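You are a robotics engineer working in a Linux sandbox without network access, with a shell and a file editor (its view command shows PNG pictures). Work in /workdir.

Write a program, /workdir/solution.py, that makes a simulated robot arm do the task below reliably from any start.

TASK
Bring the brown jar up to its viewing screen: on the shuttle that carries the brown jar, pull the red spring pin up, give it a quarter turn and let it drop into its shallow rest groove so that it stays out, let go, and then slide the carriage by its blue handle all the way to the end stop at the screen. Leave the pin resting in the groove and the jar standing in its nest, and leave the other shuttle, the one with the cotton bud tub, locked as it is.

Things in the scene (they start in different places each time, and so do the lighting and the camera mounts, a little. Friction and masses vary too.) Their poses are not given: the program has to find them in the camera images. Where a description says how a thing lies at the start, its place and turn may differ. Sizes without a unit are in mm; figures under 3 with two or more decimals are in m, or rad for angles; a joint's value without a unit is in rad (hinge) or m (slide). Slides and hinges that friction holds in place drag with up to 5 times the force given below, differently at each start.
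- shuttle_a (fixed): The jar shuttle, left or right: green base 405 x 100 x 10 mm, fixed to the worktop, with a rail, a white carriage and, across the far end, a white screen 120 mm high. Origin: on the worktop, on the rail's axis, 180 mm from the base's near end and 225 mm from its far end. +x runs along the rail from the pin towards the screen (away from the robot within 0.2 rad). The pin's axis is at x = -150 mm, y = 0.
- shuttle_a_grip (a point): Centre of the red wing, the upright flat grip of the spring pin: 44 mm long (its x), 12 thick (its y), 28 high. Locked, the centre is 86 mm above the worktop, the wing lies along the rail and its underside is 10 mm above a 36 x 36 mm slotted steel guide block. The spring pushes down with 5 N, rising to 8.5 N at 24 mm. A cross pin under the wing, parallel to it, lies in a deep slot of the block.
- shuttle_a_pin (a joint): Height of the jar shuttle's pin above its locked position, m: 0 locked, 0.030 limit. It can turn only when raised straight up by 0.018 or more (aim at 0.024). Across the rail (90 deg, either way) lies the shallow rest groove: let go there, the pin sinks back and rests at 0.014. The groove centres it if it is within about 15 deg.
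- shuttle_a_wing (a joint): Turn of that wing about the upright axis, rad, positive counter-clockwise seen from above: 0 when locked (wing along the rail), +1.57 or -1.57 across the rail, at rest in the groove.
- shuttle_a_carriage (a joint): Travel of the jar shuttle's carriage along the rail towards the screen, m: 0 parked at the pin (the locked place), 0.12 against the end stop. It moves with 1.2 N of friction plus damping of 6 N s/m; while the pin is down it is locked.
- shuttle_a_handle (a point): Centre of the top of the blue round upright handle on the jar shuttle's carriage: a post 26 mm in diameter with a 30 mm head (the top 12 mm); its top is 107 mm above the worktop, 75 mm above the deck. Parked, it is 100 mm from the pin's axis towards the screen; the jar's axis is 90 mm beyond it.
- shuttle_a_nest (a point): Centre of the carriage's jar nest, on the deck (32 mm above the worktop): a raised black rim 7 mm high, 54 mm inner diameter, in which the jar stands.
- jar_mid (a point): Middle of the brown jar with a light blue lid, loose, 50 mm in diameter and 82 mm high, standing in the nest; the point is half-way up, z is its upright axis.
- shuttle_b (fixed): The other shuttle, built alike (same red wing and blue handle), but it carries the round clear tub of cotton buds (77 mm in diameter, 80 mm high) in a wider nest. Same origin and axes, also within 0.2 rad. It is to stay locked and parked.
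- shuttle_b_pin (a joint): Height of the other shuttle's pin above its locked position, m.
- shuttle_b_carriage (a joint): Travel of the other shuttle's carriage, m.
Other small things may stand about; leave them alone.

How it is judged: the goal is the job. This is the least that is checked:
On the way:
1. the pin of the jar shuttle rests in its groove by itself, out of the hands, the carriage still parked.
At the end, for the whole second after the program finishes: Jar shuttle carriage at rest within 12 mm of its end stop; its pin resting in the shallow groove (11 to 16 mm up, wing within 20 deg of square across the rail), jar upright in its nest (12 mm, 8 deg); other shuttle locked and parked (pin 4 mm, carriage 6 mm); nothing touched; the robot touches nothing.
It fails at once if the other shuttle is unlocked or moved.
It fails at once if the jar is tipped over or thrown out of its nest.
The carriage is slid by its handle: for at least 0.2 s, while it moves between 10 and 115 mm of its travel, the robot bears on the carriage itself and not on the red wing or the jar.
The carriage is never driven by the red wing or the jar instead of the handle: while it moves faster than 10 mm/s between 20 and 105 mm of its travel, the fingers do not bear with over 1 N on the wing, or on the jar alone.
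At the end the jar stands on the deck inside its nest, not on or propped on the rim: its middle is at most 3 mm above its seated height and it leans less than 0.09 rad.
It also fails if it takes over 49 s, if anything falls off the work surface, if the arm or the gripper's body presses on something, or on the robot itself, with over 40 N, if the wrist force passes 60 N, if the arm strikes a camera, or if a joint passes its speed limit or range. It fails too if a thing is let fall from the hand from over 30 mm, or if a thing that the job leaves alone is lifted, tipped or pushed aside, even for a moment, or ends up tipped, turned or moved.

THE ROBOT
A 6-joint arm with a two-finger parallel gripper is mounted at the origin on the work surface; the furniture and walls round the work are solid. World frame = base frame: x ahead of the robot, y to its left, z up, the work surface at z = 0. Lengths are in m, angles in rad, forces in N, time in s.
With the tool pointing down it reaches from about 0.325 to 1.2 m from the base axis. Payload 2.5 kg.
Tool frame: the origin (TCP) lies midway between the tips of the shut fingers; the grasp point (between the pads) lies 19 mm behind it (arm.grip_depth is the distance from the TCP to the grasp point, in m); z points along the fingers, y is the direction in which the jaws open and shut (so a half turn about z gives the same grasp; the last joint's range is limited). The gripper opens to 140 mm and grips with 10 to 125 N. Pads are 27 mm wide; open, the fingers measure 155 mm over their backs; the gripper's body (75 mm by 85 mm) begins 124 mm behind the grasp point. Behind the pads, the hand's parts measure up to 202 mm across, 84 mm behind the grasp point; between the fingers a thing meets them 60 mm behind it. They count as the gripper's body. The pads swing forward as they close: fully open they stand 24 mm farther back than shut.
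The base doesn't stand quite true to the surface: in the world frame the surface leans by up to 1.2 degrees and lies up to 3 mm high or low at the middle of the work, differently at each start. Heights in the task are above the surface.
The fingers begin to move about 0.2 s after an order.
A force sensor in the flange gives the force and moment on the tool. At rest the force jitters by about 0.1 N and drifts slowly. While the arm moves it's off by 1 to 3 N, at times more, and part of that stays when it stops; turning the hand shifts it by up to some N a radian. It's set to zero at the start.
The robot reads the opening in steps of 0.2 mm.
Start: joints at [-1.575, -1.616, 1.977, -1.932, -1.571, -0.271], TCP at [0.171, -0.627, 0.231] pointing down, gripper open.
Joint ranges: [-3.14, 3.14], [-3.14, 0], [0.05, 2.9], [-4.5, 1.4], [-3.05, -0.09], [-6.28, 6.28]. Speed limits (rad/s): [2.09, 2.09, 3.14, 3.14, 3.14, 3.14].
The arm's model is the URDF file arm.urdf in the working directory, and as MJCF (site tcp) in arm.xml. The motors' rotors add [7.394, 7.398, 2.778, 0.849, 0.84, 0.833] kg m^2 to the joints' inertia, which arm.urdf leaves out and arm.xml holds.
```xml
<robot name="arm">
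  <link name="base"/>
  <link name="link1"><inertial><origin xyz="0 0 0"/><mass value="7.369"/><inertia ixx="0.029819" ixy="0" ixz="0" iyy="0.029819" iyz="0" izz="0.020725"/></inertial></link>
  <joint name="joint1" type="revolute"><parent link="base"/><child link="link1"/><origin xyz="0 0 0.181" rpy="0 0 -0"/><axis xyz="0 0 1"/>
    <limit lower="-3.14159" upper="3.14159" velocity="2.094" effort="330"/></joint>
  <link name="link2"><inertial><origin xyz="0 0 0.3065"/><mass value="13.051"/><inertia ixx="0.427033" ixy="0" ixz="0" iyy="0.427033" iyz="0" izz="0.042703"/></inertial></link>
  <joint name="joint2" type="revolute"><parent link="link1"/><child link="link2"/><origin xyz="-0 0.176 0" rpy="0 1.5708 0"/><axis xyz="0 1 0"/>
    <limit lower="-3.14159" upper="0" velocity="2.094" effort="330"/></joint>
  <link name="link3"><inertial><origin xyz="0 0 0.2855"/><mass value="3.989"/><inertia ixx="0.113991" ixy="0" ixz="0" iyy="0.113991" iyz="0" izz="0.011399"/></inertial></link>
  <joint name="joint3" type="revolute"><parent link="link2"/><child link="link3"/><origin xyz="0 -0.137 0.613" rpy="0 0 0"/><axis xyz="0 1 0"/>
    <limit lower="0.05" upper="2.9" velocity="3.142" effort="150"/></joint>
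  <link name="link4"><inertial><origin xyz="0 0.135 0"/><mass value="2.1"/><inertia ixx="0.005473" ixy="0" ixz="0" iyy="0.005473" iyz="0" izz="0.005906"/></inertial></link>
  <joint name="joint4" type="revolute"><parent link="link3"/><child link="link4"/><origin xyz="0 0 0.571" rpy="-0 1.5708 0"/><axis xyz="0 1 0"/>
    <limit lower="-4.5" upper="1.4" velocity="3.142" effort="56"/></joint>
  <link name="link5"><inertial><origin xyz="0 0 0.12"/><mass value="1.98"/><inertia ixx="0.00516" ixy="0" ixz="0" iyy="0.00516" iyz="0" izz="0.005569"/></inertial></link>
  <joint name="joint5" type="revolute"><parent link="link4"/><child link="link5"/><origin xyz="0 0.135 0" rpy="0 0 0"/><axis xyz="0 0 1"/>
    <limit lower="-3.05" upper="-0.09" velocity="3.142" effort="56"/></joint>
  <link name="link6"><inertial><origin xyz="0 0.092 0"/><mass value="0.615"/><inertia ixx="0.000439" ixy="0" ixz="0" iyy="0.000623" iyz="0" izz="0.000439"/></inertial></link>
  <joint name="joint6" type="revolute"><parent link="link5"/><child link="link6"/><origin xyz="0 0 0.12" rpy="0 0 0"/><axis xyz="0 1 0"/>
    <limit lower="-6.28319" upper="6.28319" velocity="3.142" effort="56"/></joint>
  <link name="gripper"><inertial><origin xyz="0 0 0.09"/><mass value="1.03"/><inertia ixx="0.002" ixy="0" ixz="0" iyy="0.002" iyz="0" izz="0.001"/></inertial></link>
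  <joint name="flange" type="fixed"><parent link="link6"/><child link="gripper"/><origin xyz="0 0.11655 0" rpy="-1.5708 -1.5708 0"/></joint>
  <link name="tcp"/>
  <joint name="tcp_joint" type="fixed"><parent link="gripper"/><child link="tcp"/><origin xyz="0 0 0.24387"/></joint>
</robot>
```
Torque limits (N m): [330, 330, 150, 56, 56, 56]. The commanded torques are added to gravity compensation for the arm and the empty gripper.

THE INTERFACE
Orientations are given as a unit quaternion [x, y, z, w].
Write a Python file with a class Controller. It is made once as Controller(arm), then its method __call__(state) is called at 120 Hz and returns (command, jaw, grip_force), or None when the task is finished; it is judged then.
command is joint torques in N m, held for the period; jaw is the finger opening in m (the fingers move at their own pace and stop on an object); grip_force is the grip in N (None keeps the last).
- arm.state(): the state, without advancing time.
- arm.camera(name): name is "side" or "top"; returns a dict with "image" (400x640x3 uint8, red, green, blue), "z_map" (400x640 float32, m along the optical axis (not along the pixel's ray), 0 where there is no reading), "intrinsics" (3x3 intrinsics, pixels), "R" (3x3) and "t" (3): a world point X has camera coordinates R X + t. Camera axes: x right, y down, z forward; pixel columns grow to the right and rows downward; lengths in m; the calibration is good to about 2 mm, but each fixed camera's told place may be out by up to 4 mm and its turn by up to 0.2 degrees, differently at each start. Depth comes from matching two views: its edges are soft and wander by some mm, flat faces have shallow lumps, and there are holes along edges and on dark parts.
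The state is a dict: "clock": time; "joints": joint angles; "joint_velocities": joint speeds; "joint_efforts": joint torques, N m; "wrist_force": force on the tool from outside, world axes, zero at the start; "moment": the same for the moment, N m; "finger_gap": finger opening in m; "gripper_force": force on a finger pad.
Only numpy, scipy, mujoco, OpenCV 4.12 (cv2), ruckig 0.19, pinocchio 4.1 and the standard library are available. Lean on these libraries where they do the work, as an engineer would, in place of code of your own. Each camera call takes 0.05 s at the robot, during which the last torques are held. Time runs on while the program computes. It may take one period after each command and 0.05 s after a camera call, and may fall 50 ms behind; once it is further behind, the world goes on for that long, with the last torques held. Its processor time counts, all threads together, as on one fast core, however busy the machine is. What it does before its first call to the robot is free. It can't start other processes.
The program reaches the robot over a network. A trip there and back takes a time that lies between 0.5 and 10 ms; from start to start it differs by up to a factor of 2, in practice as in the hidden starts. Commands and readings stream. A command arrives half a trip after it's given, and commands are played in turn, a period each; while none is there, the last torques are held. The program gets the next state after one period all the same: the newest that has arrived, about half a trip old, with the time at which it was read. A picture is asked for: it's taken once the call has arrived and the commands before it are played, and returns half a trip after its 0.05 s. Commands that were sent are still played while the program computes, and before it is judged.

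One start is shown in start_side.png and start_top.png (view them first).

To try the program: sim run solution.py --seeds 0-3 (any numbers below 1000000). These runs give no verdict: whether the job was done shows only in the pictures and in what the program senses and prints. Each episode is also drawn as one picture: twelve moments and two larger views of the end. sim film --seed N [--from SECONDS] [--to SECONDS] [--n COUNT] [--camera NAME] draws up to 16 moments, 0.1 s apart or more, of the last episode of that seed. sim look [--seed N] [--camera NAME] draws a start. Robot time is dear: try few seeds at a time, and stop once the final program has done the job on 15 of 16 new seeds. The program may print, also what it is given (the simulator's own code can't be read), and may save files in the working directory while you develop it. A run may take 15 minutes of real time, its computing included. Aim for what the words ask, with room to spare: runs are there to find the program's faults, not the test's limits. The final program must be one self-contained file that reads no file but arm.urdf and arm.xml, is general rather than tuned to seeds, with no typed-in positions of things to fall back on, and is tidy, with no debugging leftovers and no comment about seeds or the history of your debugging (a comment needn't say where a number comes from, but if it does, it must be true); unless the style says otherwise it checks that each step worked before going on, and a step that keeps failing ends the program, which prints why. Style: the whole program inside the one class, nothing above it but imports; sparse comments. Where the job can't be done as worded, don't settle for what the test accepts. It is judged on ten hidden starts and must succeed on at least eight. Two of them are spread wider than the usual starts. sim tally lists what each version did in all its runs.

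View /workdir/start_side.png

View /workdir/start_top.png

```bash
cd /workdir; ls -la; cat arm.xml; sim --help; nproc
```

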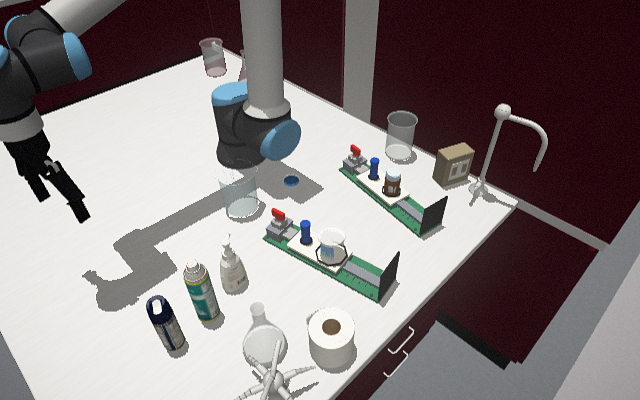

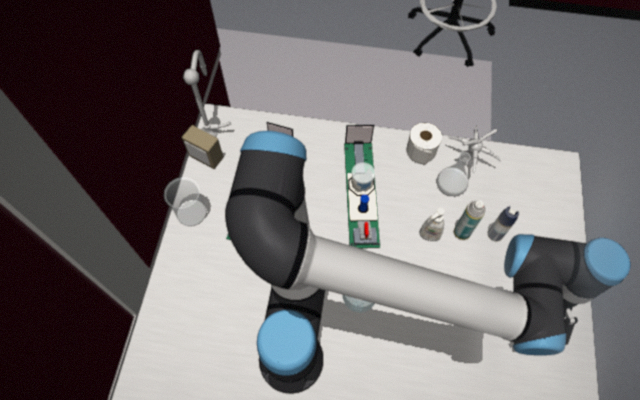

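```text
total 840
drwxr-xr-x  3 agent agent   4096 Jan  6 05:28 .
drwxr-xr-x 23 root  root    4096 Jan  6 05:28 ..
-rw-r--r--  1 agent agent   2862 Jan  1  1970 arm.urdf
-rw-r--r--  1 agent agent   1916 Jan  1  1970 arm.xml
drwxr-xr-x  2 agent agent   4096 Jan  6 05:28 pics
-rw-r--r--  1 agent agent 433040 Jan  1  1970 start_side.png
-rw-r--r--  1 agent agent 403372 Jan  1  1970 start_top.png
<mujoco model="arm">
  <compiler angle="radian" eulerseq="XYZ"/>
  <worldbody>
    <body name="link1" pos="0 0 0.181" euler="0 0 -0">
      <joint name="joint1" axis="0 0 1" range="-3.14159 3.14159" armature="7.39"/>
      <inertial pos="0 0 0" mass="7.369" fullinertia="0.029819 0.029819 0.020725 0 0 0"/>
      <body name="link2" pos="-0 0.176 0" euler="0 1.5708 0">
        <joint name="joint2" axis="0 1 0" range="-3.14159 0" armature="7.4"/>
        <inertial pos="0 0 0.3065" mass="13.051" fullinertia="0.427033 0.427033 0.042703 0 0 0"/>
        <body name="link3" pos="0 -0.137 0.613" euler="0 0 0">
          <joint name="joint3" axis="0 1 0" range="0.05 2.9" armature="2.78"/>
          <inertial pos="0 0 0.2855" mass="3.989" fullinertia="0.113991 0.113991 0.011399 0 0 0"/>
          <body name="link4" pos="0 0 0.571" euler="-0 1.5708 0">
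            <joint name="joint4" axis="0 1 0" range="-4.5 1.4" armature="0.849"/>
            <inertial pos="0 0.135 0" mass="2.1" fullinertia="0.005473 0.005473 0.005906 0 0 0"/>
            <body name="link5" pos="0 0.135 0" euler="0 0 0">
              <joint name="joint5" axis="0 0 1" range="-3.05 -0.09" armature="0.84"/>
              <inertial pos="0 0 0.12" mass="1.98" fullinertia="0.00516 0.00516 0.005569 0 0 0"/>
              <body name="link6" pos="0 0 0.12" euler="0 0 0">
                <joint name="joint6" axis="0 1 0" range="-6.28319 6.28319" armature="0.833"/>
                <inertial pos="0 0.092 0" mass="0.615" fullinertia="0.000439 0.000623 0.000439 0 0 0"/>
                <body name="gripper" pos="0 0.11655 0" euler="-1.5708 -1.5708 0">
                  <inertial pos="0 0 0.090" mass="1.03" diaginertia="0.002 0.002 0.001"/>
                  <site name="tcp" pos="0 0 0.24387"/>
                </body>
              </body>
            </body>
          </body>
        </body>
      </body>
    </body>
  </worldbody>
</mujoco>usage: sim [-h] {run,look,film,tally} ...

positional arguments:
  {run,look,film,tally}

options:
  -h, --help            show this help message and exit
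4
```

```bash
cd /workdir; sim run --help; sim look --help; sim film --help; for s in 1 2 3 4 5 6; do sim look --seed $s; done; ls pics
```

```text
usage: sim run [-h] [--seeds SEEDS] [--film] program

positional arguments:
  program

options:
  -h, --help     show this help message and exit
  --seeds SEEDS
  --film
usage: sim look [-h] [--seed SEED] [--camera CAMERA]

options:
  -h, --help       show this help message and exit
  --seed SEED
  --camera CAMERA
usage: sim film [-h] [--seed SEED] [--from START] [--to STOP] [--n N]
                [--camera CAMERA]

options:
  -h, --help       show this help message and exit
  --seed SEED
  --from START
  --to STOP
  --n N
  --camera CAMERA
picture: /workdir/pics/look_1.png
picture: /workdir/pics/look_2.png
picture: /workdir/pics/look_3.png
picture: /workdir/pics/look_4.png
picture: /workdir/pics/look_5.png
picture: /workdir/pics/look_6.png
look_1.png
look_2.png
look_3.png
look_4.png
look_5.png
look_6.png
```

```bash
cd /workdir; python3 -c "
import cv2,numpy as np
im=[cv2.imread(f'pics/look_{i}.png') for i in range(1,7)]
print(im[0].shape)
cv2.imwrite('m.png',np.vstack([np.hstack(im[i:i+2]) for i in (0,2,4)]))"
```

View /workdir/m.png

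```text
(400, 640, 3)
```

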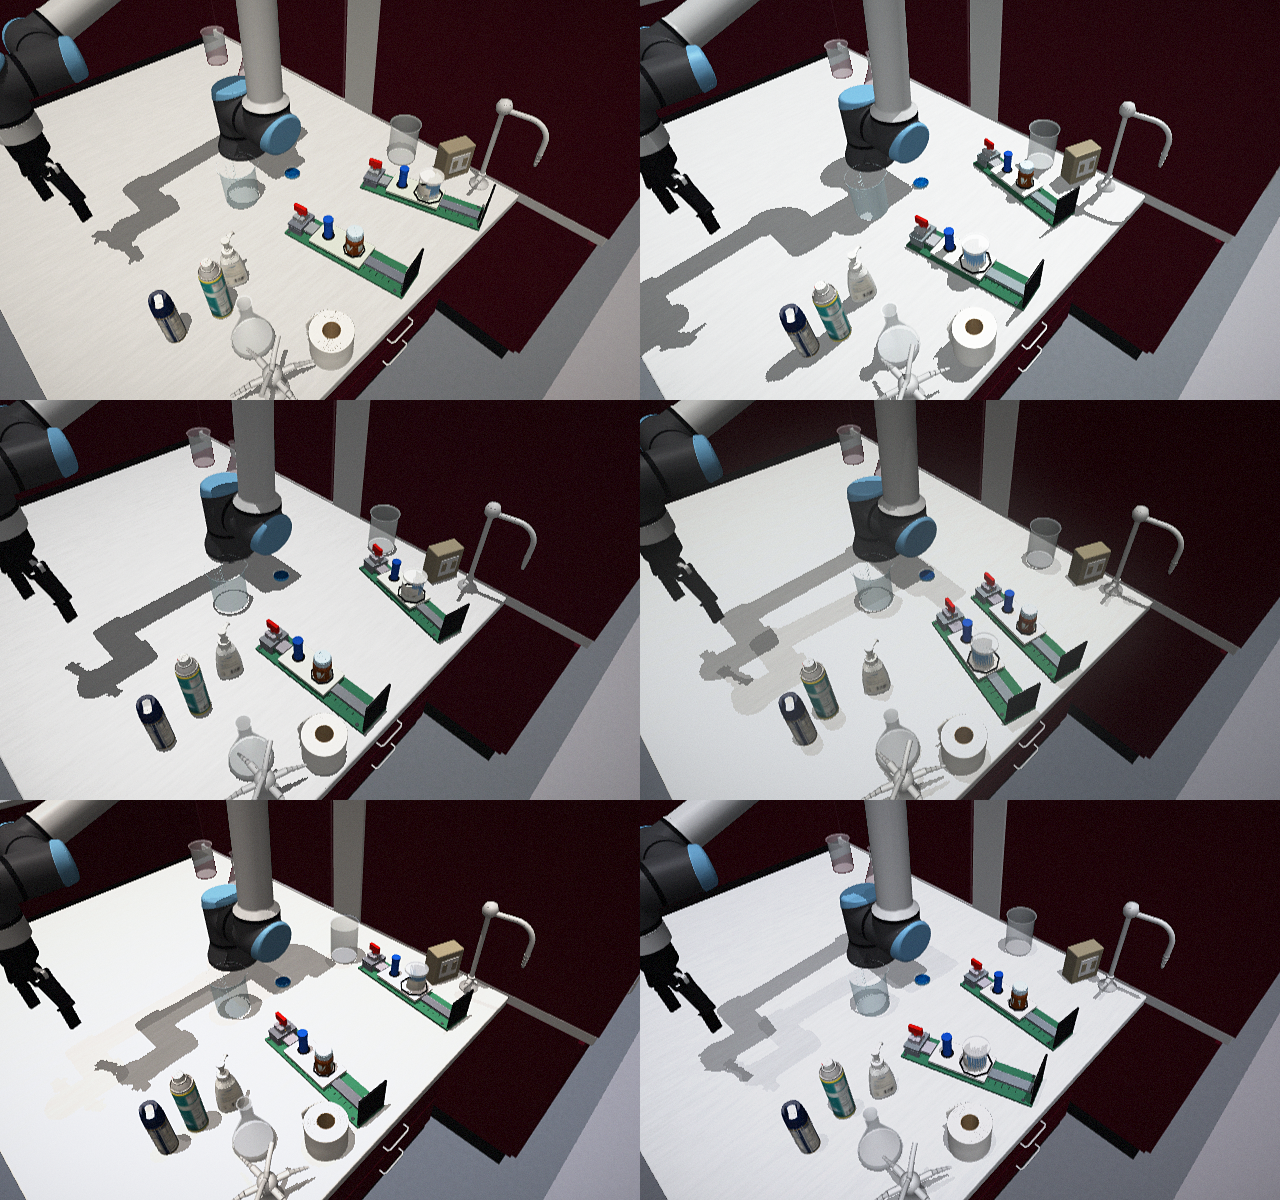

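```bash
cd /workdir; mkdir -p data; cat > cap.py <<'E'
import numpy as np, pickle, time, os
class Controller:
    def __init__(s, arm):
        s.arm=arm; print([a for a in dir(arm) if not a.startswith('_')], arm.grip_depth)
    def __call__(s, st):
        d={n:[s.arm.camera(n) for _ in range(2)] for n in ('side','top')}
        print(st)
        pickle.dump(d,open('data/c_%d.pkl'%time.time_ns(),'wb'))
        return None
E
sim run cap.py --seeds 0-1; ls data; python3 -c "
import pickle,glob,numpy as np,cv2
np.set_printoptions(precision=4,suppress=True)
for f in sorted(glob.glob('data/c*')):
  d=pickle.load(open(f,'rb'))
  for n in d:
    c=d[n][0]; print(n,c['intrinsics'],c['R'],-c['R'].T@c['t'])
"
```

```text
seed 0: ran (1.52 s)
  peaks (forces smoothed over 0.04 s; joint_speed as a share of its limit): {'wrist_N': 0.42, 'joint_speed': 0.0}
  printed:
    ['MotionError', 'camera', 'grip_depth', 'state'] 0.0188
    {'clock': 0.0, 'joints': array([-1.57500345, -1.6159454 ,  1.97832045, -1.93160524, -1.57080003,
           -0.27101679]), 'joint_velocities': array([ 8.54126158e-04, -4.94758976e-04, -1.72424147e-03, -7.16665035e-04,
           -1.42275027e-03, -5.56575529e-05]), 'joint_efforts': array([-3.02651940e-01, -3.92463952e+01, -4.48436609e+01, -4.33462161e+00,
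           -7.66259720e-03,  1.95347874e-02]), 'wrist_force': array([0., 0., 0.]), 'moment': array([-7.75301503e-05, -1.09087398e-03,  6.59881018e-04]), 'gripper_force': 0.0, 'finger_gap': 0.140008}
seed 1: ran (1.52 s)
  peaks (forces smoothed over 0.04 s; joint_speed as a share of its limit): {'wrist_N': 0.43, 'joint_speed': 0.0}
  printed:
    ['MotionError', 'camera', 'grip_depth', 'state'] 0.0188
    {'clock': 0.0, 'joints': array([-1.57500526, -1.61592934,  1.9783051 , -1.93161492, -1.57080039,
           -0.27099622]), 'joint_velocities': array([-3.19540012e-04,  3.35964573e-04, -1.47549669e-03, -7.44988203e-05,
            1.84871191e-03,  1.42778100e-03]), 'joint_efforts': array([  0.77381659, -40.29051479, -44.59842559,  -4.29794035,
             0.08405913,   0.0451062 ]), 'wrist_force': array([0., 0., 0.]), 'moment': array([0.01264385, 0.00842875, 0.00476434]), 'gripper_force': 0.0, 'finger_gap': 0.140008}
2 run
c_1799213399110714556.pkl
c_1799213400028422792.pkl
side [[433.8727   0.     325.4872]
 [  0.     433.8727 197.1905]
 [  0.       0.       1.    ]] [[ 0.7055  0.7084 -0.0209]
 [ 0.4876 -0.5065 -0.7111]
 [-0.5143  0.4915 -0.7028]] [ 1.1632 -0.6877  1.0143]
top [[532.0174   0.     318.2018]
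 [  0.     532.0174 194.9915]
 [  0.       0.       1.    ]] [[ 0.1172 -0.993  -0.0114]
 [-0.9049 -0.102  -0.4132]
 [ 0.4092  0.0587 -0.9106]] [-0.2227 -0.1156  1.6183]
side [[433.8727   0.     325.4872]
 [  0.     433.8727 197.1905]
 [  0.       0.       1.    ]] [[ 0.7243  0.6895 -0.0067]
 [ 0.4726 -0.5035 -0.7233]
 [-0.5021  0.5207 -0.6905]] [ 1.1291 -0.7051  0.9966]
top [[532.0174   0.     318.2018]
 [  0.     532.0174 194.9915]
 [  0.       0.       1.    ]] [[ 0.1474 -0.989  -0.0083]
 [-0.8857 -0.1282 -0.4461]
 [ 0.4402  0.0732 -0.8949]] [-0.2511 -0.1239  1.6111]
```

```bash
cd /workdir; cat > v.py <<'E'
import pickle,glob,numpy as np,cv2
def cloud(c):
    K=c['intrinsics'];z=c['z_map'];v,u=np.indices(z.shape)
    P=np.stack([(u-K[0,2])/K[0,0]*z,(v-K[1,2])/K[1,1]*z,z],-1)
    return (P-c['t'])@c['R']
f=sorted(glob.glob('data/c*'))[1]
d=pickle.load(open(f,'rb'))
rows=[]
for n,(x,y) in (('side',(270,130)),('top',(200,100))):
    c=d[n][0];P=cloud(c)
    h=cv2.applyColorMap(np.clip((P[...,2]+.02)/.16*255,0,255).astype('u1'),cv2.COLORMAP_TURBO);h[c['z_map']==0]=0
    rows.append(np.hstack([cv2.resize(a[y:y+170,x:x+230],None,fx=4,fy=4,interpolation=0) for a in (c['image'][...,::-1],h)]))
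    a,b=d[n][0]['z_map'],d[n][1]['z_map'];m=(a>0)&(b>0);print(np.median(abs(a-b)[m]))
cv2.imwrite('m.png',np.vstack(rows))
E
python3 v.py
```

View /workdir/m.png

```text
0.0037767887
0.0050258636
```

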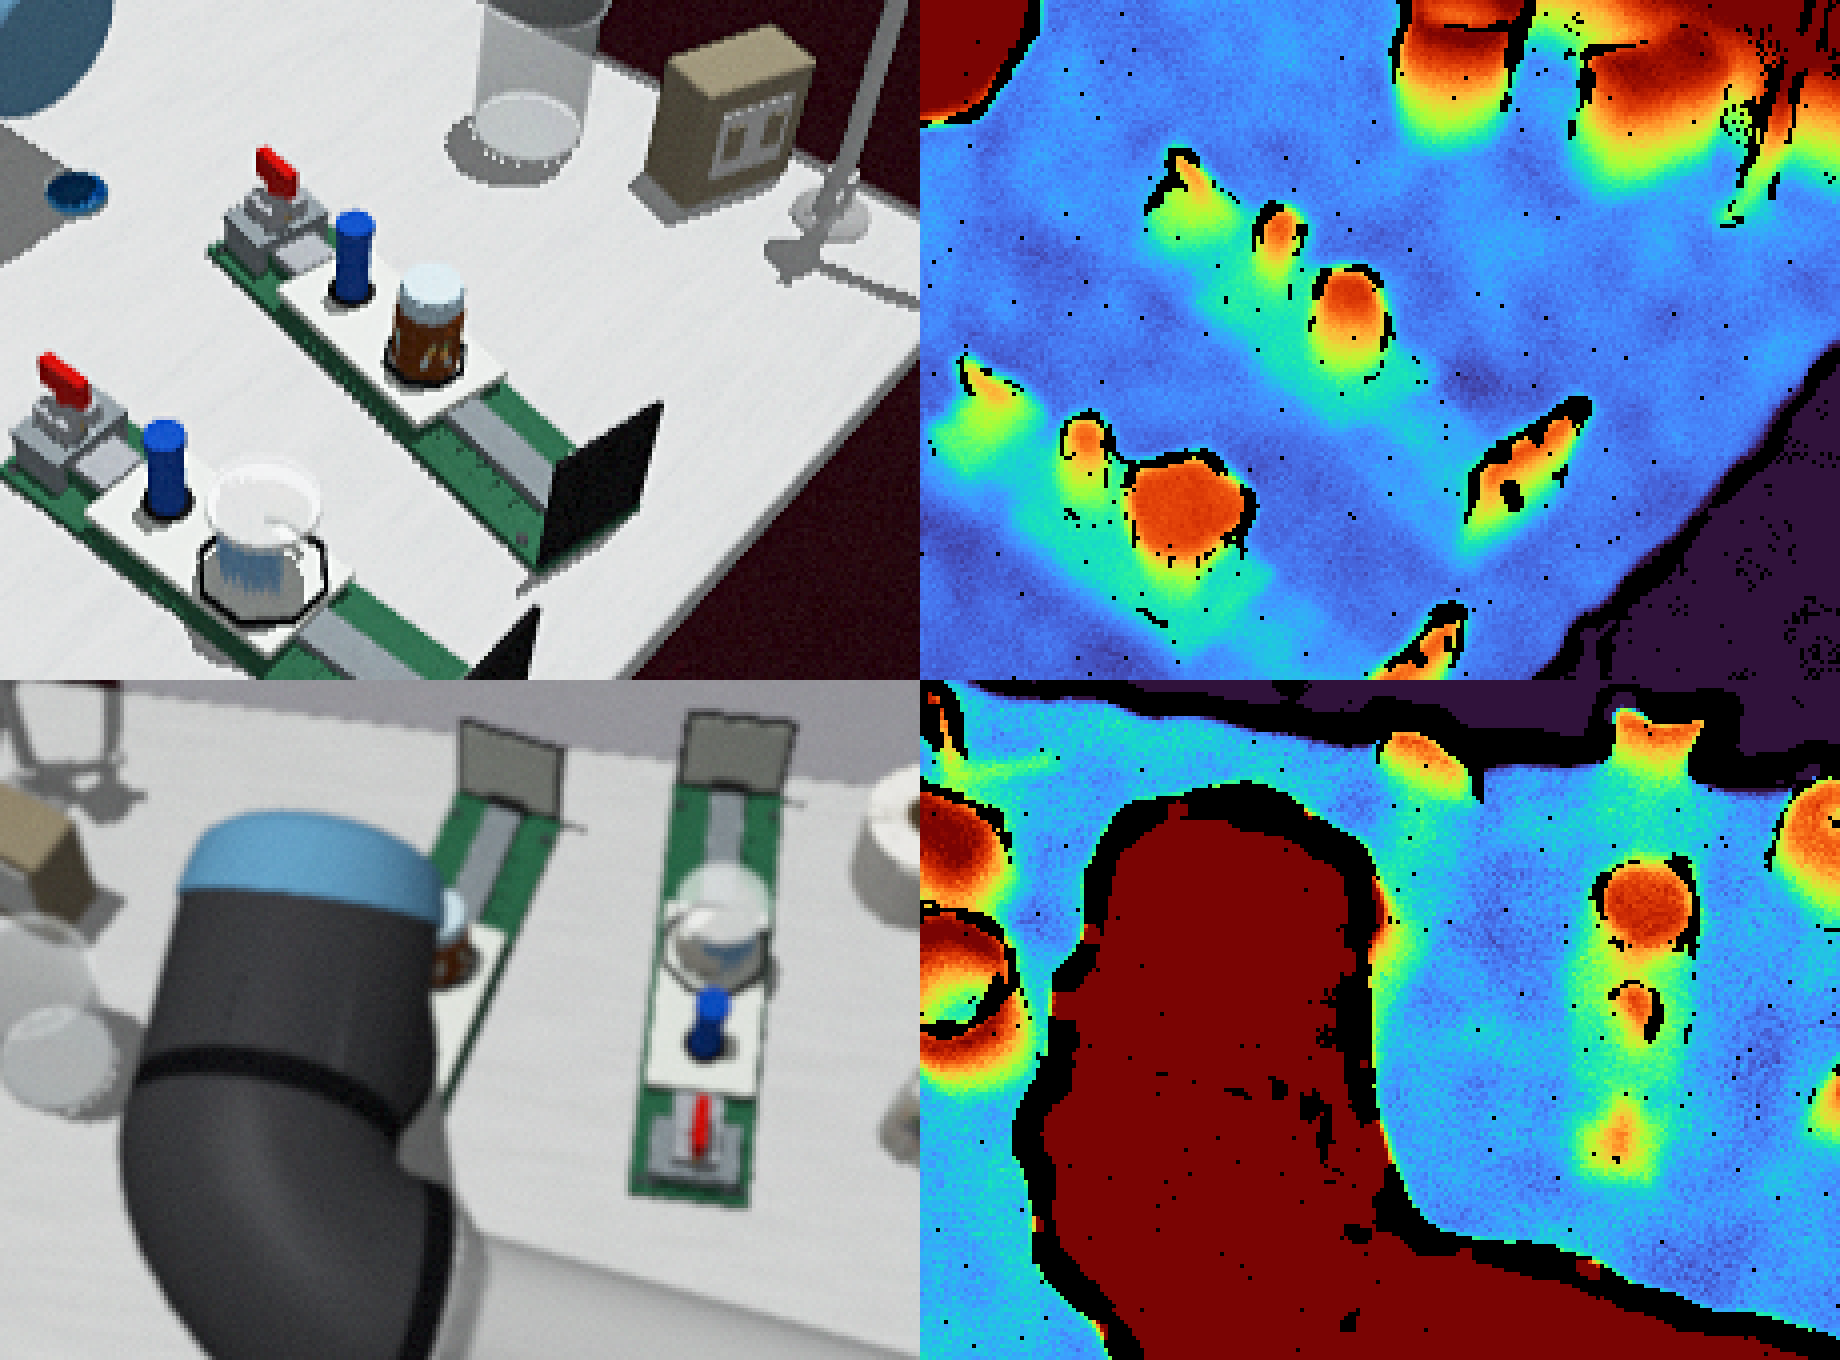

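```bash
cd /workdir; sim run cap.py --seeds 2-5 >/dev/null; cat > v.py <<'E'
import pickle,glob,numpy as np,cv2
np.set_printoptions(precision=4,suppress=True,linewidth=150)
def cloud(c):
    K=c['intrinsics'];z=c['z_map'];v,u=np.indices(z.shape)
    P=np.stack([(u-K[0,2])/K[0,0]*z,(v-K[1,2])/K[1,1]*z,z],-1)
    return (P-c['t'])@c['R']
def ray(c,uv): return c['R'].T@np.linalg.solve(c['intrinsics'],[*uv,1]), -c['R'].T@c['t']
ims=[]
for f in sorted(glob.glob('data/c*')):
  d=pickle.load(open(f,'rb'));print(f);row=[]
  for n in d:
    for c in d[n]:
      P=cloud(c)[c['z_map']>0]
      P=P[(abs(P[:,2])<.04)&(P[:,0]>.1)&(P[:,0]<.8)&(abs(P[:,1])<.55)]
      A=np.c_[P[:,0]-.55,P[:,1],np.ones(len(P))];m=np.ones(len(P),bool)
      for t in (.015,.008,.006,.005,.005):
        w=np.linalg.lstsq(A[m],P[m,2],rcond=None)[0];m=abs(A@w-P[:,2])<t
      print(' ',n,w,m.mean().round(2))
    hsv=cv2.cvtColor(c['image'],cv2.COLOR_RGB2HSV).astype(int);H,S,V=hsv.transpose(2,0,1)
    o=c['image'][...,::-1]//3
    for nm,m,h,col in (('red',((H<5)|(H>174))&(S>150)&(V>70),.086,(0,0,255)),('blue',(H>105)&(H<125)&(S>150)&(V>45),.073,(255,0,0)),('green',(H>60)&(H<88)&(S>80)&(V>25),.01,(0,255,0)),('brown',(H>=5)&(H<20)&(S>130)&(V>30),.06,(0,200,255))):
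      o[m]=col
      if nm=='green':continue
      k,l,st,ce=cv2.connectedComponentsWithStats(m.astype('u1'))
      for i in range(1,k):
        if st[i,4]>20:
          r,e=ray(c,ce[i]);p=e+r*(h-e[2])/r[2]
          if 0.2<p[0]<.9 and abs(p[1])<.6: print('     ',nm,st[i,4],p,np.median(hsv[l==i],0))
    row.append(o[80:340,170:520])
  ims.append(np.hstack(row))
cv2.imwrite('m.png',cv2.resize(np.vstack([np.hstack(ims[i:i+2]) for i in (0,2,4)]),None,fx=1.4,fy=1.4))
E
python3 v.py
```

View /workdir/m.png

```text
data/c_1799213399110714556.pkl
  side [-0.0169 -0.0032 -0.0086] 0.64
  side [-0.0174 -0.0016 -0.008 ] 0.63
      red 105 [0.4886 0.1873 0.086 ] [  1. 238. 148.]
      red 109 [ 0.4655 -0.1265  0.086 ] [  1. 240. 148.]
      blue 168 [0.5845 0.2141 0.073 ] [110. 230. 129.]
      blue 191 [ 0.5646 -0.11    0.073 ] [110. 228. 131.]
      brown 170 [ 0.6617 -0.1057  0.06  ] [ 11.  218.   77.5]
  top [-0.0136  0.0036 -0.0086] 0.49
  top [-0.0148  0.0032 -0.0093] 0.5
      red 54 [ 0.4602 -0.1196  0.086 ] [  1.  213.5 186.5]
      blue 106 [ 0.5541 -0.1021  0.073 ] [109.  233.5  82.5]
      brown 35 [ 0.8221 -0.3396  0.06  ] [ 16. 135.  64.]
      brown 96 [ 0.626  -0.0863  0.06  ] [ 11.  187.5  50. ]
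data/c_1799213400028422792.pkl
  side [-0.0027  0.0127  0.0037] 0.65
  side [-0.0023  0.0127  0.004 ] 0.66
      red 84 [0.42   0.0923 0.086 ] [  1. 241. 109.]
      red 103 [ 0.4636 -0.1795  0.086 ] [  1. 236. 113.]
      blue 41 [ 0.3022 -0.0204  0.073 ] [107. 255.  68.]
      blue 175 [0.5188 0.0727 0.073 ] [110. 230. 104.]
      blue 215 [ 0.5639 -0.1784  0.073 ] [110. 228. 104.]
      brown 194 [0.6153 0.0441 0.06  ] [ 11. 213.  62.]
  top [0.0025 0.0107 0.0154] 0.53
  top [0.0054 0.0106 0.0154] 0.53
      red 48 [ 0.4677 -0.184   0.086 ] [  0.  208.5 190.5]
      blue 111 [ 0.5674 -0.182   0.073 ] [110. 233.  99.]
      brown 37 [0.599  0.0362 0.06  ] [ 11. 185.  54.]
data/c_1799213468903616126.pkl
  side [0.0069 0.0165 0.0006] 0.65
  side [0.0067 0.0171 0.0007] 0.65
      red 70 [0.3578 0.2662 0.086 ] [  1. 239. 104.]
      red 104 [ 0.4583 -0.1555  0.086 ] [  1. 235. 111.]
      blue 144 [0.4559 0.2501 0.073 ] [111. 228. 112.]
      blue 195 [ 0.556  -0.1399  0.073 ] [110. 225. 113.]
      blue 67 [ 0.4634 -0.5666  0.073 ] [112. 195.  50.]
      blue 26 [ 0.4391 -0.5934  0.073 ] [112.  190.   54.5]
      brown 149 [0.5509 0.2268 0.06  ] [ 11. 219.  68.]
  top [0.0099 0.0162 0.006 ] 0.52
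  top [0.0083 0.0158 0.0061] 0.51
      red 47 [ 0.4552 -0.1534  0.086 ] [  0. 212. 187.]
      blue 107 [ 0.5539 -0.1384  0.073 ] [111. 229. 103.]
data/c_1799213469002946517.pkl
  side [ 0.0211  0.0022 -0.0069] 0.65
  side [ 0.021   0.0022 -0.0069] 0.65
      red 82 [0.4625 0.2789 0.086 ] [  1. 240.  89.]
      red 105 [ 0.4712 -0.2029  0.086 ] [  1. 241.  93.]
      blue 156 [0.5586 0.2574 0.073 ] [110. 229.  78.]
      blue 199 [ 0.5686 -0.1986  0.073 ] [110. 228.  80.]
      brown 179 [ 0.6661 -0.205   0.06  ] [ 11. 218.  54.]
  top [ 0.0238  0.0024 -0.006 ] 0.49
  top [ 0.0235  0.0036 -0.0056] 0.49
      red 55 [0.457  0.2822 0.086 ] [  1. 233. 167.]
      red 43 [ 0.4638 -0.2023  0.086 ] [  1. 223. 184.]
      blue 104 [ 0.562  -0.1993  0.073 ] [110.  229.5  85. ]
      brown 75 [ 0.6387 -0.1949  0.06  ] [ 11. 191.  54.]
data/c_1799213469364676655.pkl
  side [0.001  0.0196 0.0033] 0.67
  side [0.0015 0.0192 0.0034] 0.66
      red 79 [0.4264 0.3049 0.086 ] [  1. 245.  95.]
      red 89 [ 0.4454 -0.1569  0.086 ] [  1. 245.  99.]
      blue 147 [0.5256 0.2937 0.073 ] [110. 233.  80.]
      blue 22 [ 0.2981 -0.0325  0.073 ] [106. 255.  68.]
      blue 199 [ 0.5435 -0.165   0.073 ] [110. 231.  79.]
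      brown 178 [ 0.6425 -0.1826  0.06  ] [ 10. 225.  52.]
      brown 44 [ 0.753  -0.3085  0.06  ] [ 16.  137.5  63. ]
      brown 38 [ 0.7726 -0.2925  0.06  ] [ 16.  142.   73.5]
  top [0.0022 0.0166 0.0003] 0.5
  top [-0.0024  0.0139 -0.0013] 0.5
      red 56 [0.4332 0.3001 0.086 ] [  1.  239.  188.5]
      red 43 [ 0.4419 -0.1547  0.086 ] [  1. 217. 210.]
      blue 64 [0.5434 0.293  0.073 ] [110. 231. 197.]
      blue 97 [ 0.5392 -0.1639  0.073 ] [110. 234. 126.]
      brown 31 [ 0.7951 -0.3198  0.06  ] [ 16. 137.  50.]
      brown 77 [ 0.6132 -0.1707  0.06  ] [ 11. 196.  47.]
data/c_1799213469748682900.pkl
  side [-0.0109 -0.002   0.0007] 0.67
  side [-0.0132 -0.0029  0.0006] 0.66
      red 30 [0.4638 0.1051 0.086 ] [  1.  198.5 211.5]
      red 37 [ 0.4597 -0.0665  0.086 ] [  0. 200. 218.]
      blue 49 [ 0.3143 -0.0221  0.073 ] [108. 172. 122.]
      blue 51 [0.5509 0.1049 0.073 ] [111. 191. 198.]
      blue 64 [ 0.5464 -0.078   0.073 ] [110. 192. 199.]
  top [-0.0127 -0.0049  0.009 ] 0.55
  top [-0.0109 -0.0047  0.0088] 0.54
      red 49 [ 0.4672 -0.074   0.086 ] [  1. 223. 203.]
      blue 105 [ 0.5638 -0.0978  0.073 ] [109. 238. 127.]
```

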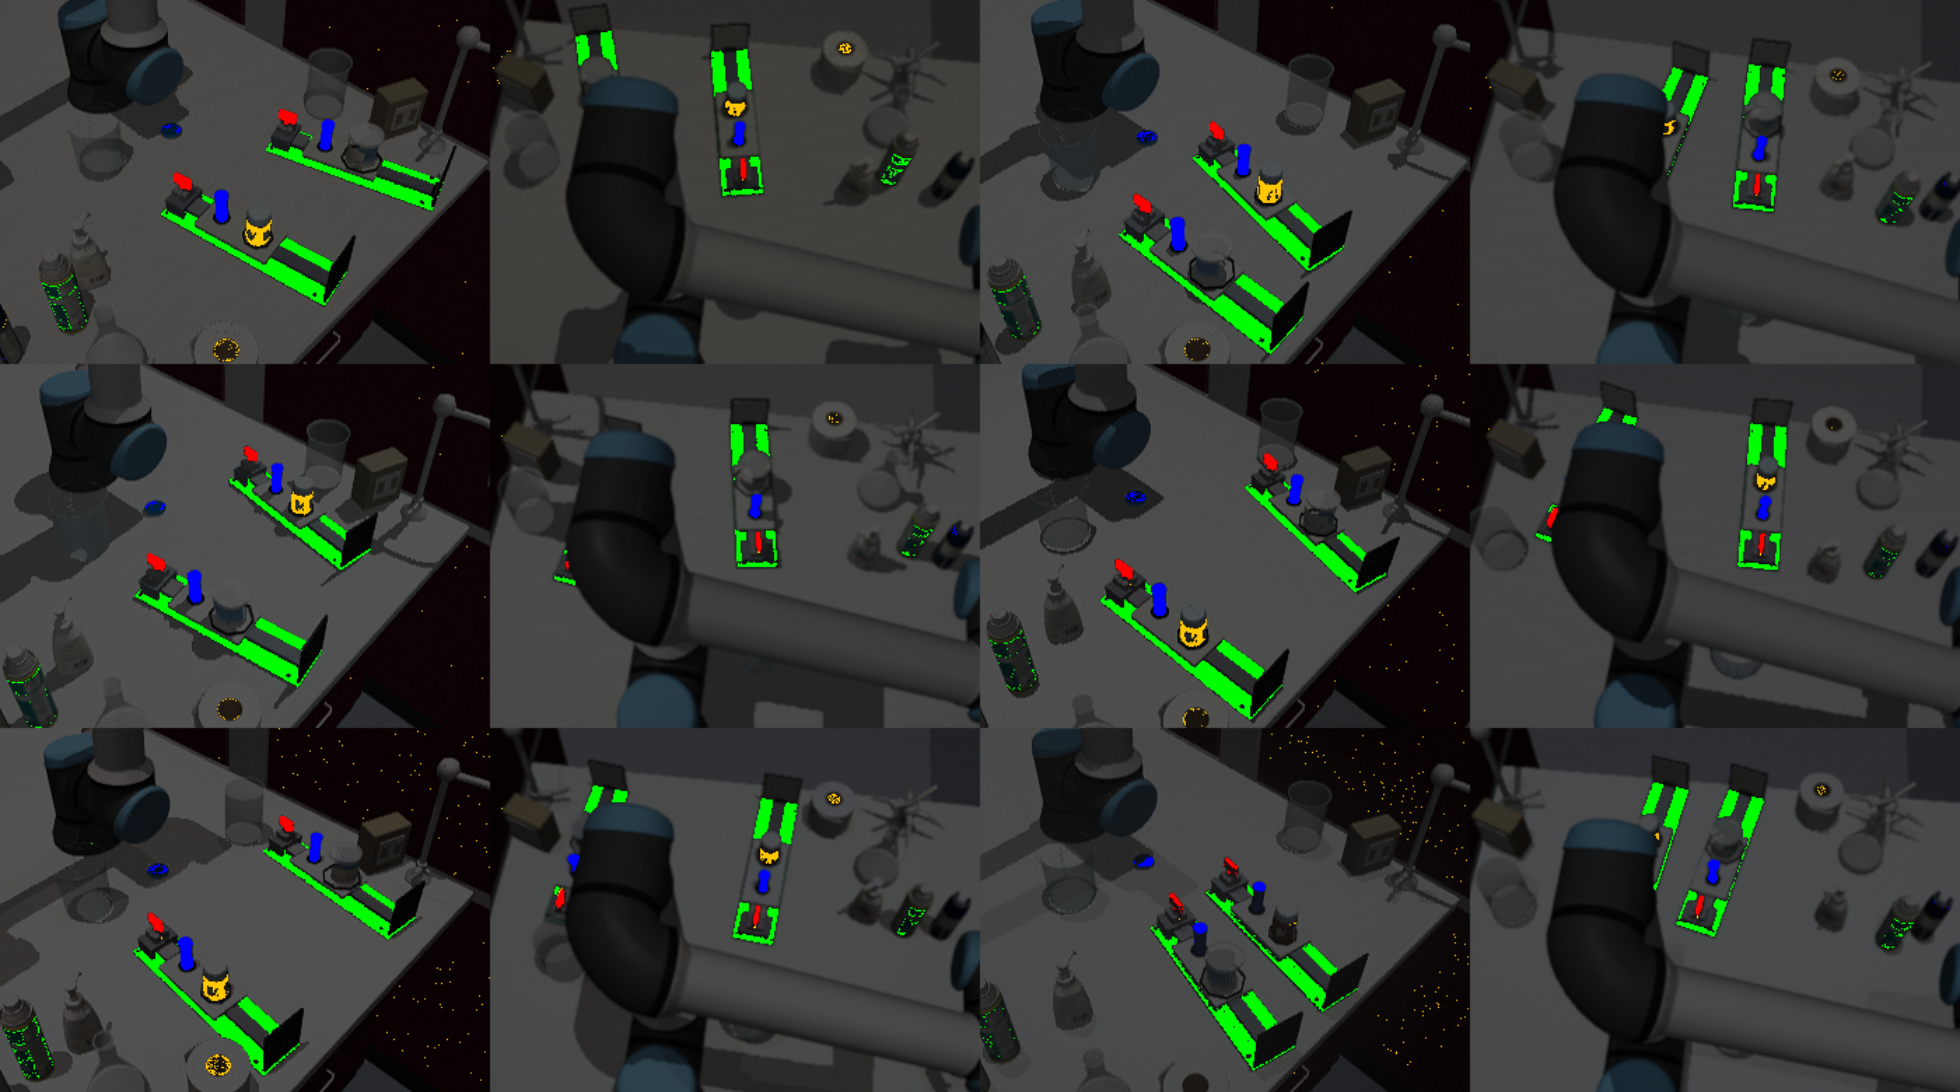

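```bash
cd /workdir; cat > v2.py <<'E'
import pickle,glob,numpy as np,cv2
def cloud(c):
    K=c['intrinsics'];z=c['z_map'];v,u=np.indices(z.shape)
    P=np.stack([(u-K[0,2])/K[0,0]*z,(v-K[1,2])/K[1,1]*z,z],-1)
    return (P-c['t'])@c['R']
fs=sorted(glob.glob('data/c*'))
rows=[];hm=[]
for f in (fs[5],fs[3]):
    c=pickle.load(open(f,'rb'))['side'][0];I=c['image'].astype(float)
    r,g,b=I.transpose(2,0,1)
    ch=np.stack([b-np.maximum(r,g),g-np.maximum(r,b),r-np.maximum(g,b)],-1)
    rows.append(np.hstack([cv2.resize(a[130:330,250:480],None,fx=4,fy=4,interpolation=0) for a in (c['image'][...,::-1],np.clip(ch*4,0,255).astype('u1'))]))
cv2.imwrite('m.png',np.vstack(rows))
for f in fs:
    d=pickle.load(open(f,'rb'));Hh=np.zeros((130,110))
    for n in d:
        c=d[n][0];P=cloud(c)[c['z_map']>0];P=P[(P[:,2]<.5)]
        i=((P[:,1]+.65)*100).astype(int);j=(P[:,0]*100).astype(int);m=(i>=0)&(i<130)&(j>=0)&(j<110)
        np.maximum.at(Hh,(i[m],j[m]),P[m,2])
    hm.append(cv2.resize(cv2.applyColorMap(np.clip(Hh[::-1]/.4*255,0,255).astype('u1'),cv2.COLORMAP_TURBO),None,fx=4,fy=4,interpolation=0))
    print(Hh[100:115,25:50].max(),Hh[5:35,35:65].max(),Hh[50:65,20:45].max())
cv2.imwrite('m2.png',np.vstack([np.hstack(hm[:3]),np.hstack(hm[3:])]))
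E
python3 v2.py
```

View /workdir/m.png

View /workdir/m2.png

```text
0.4997348566873371 0.23861125245232975 0.49975545778825925
0.499930932067398 0.22127802201659394 0.49995386711741063
0.49999381292492107 0.2400730382729061 0.4997288833243494
0.4999759454743096 0.20070991623396664 0.4997041913575462
0.49999976709816896 0.20233334364060496 0.49975275518511414
0.49996276258223665 0.22165111602043064 0.499992194983728
```

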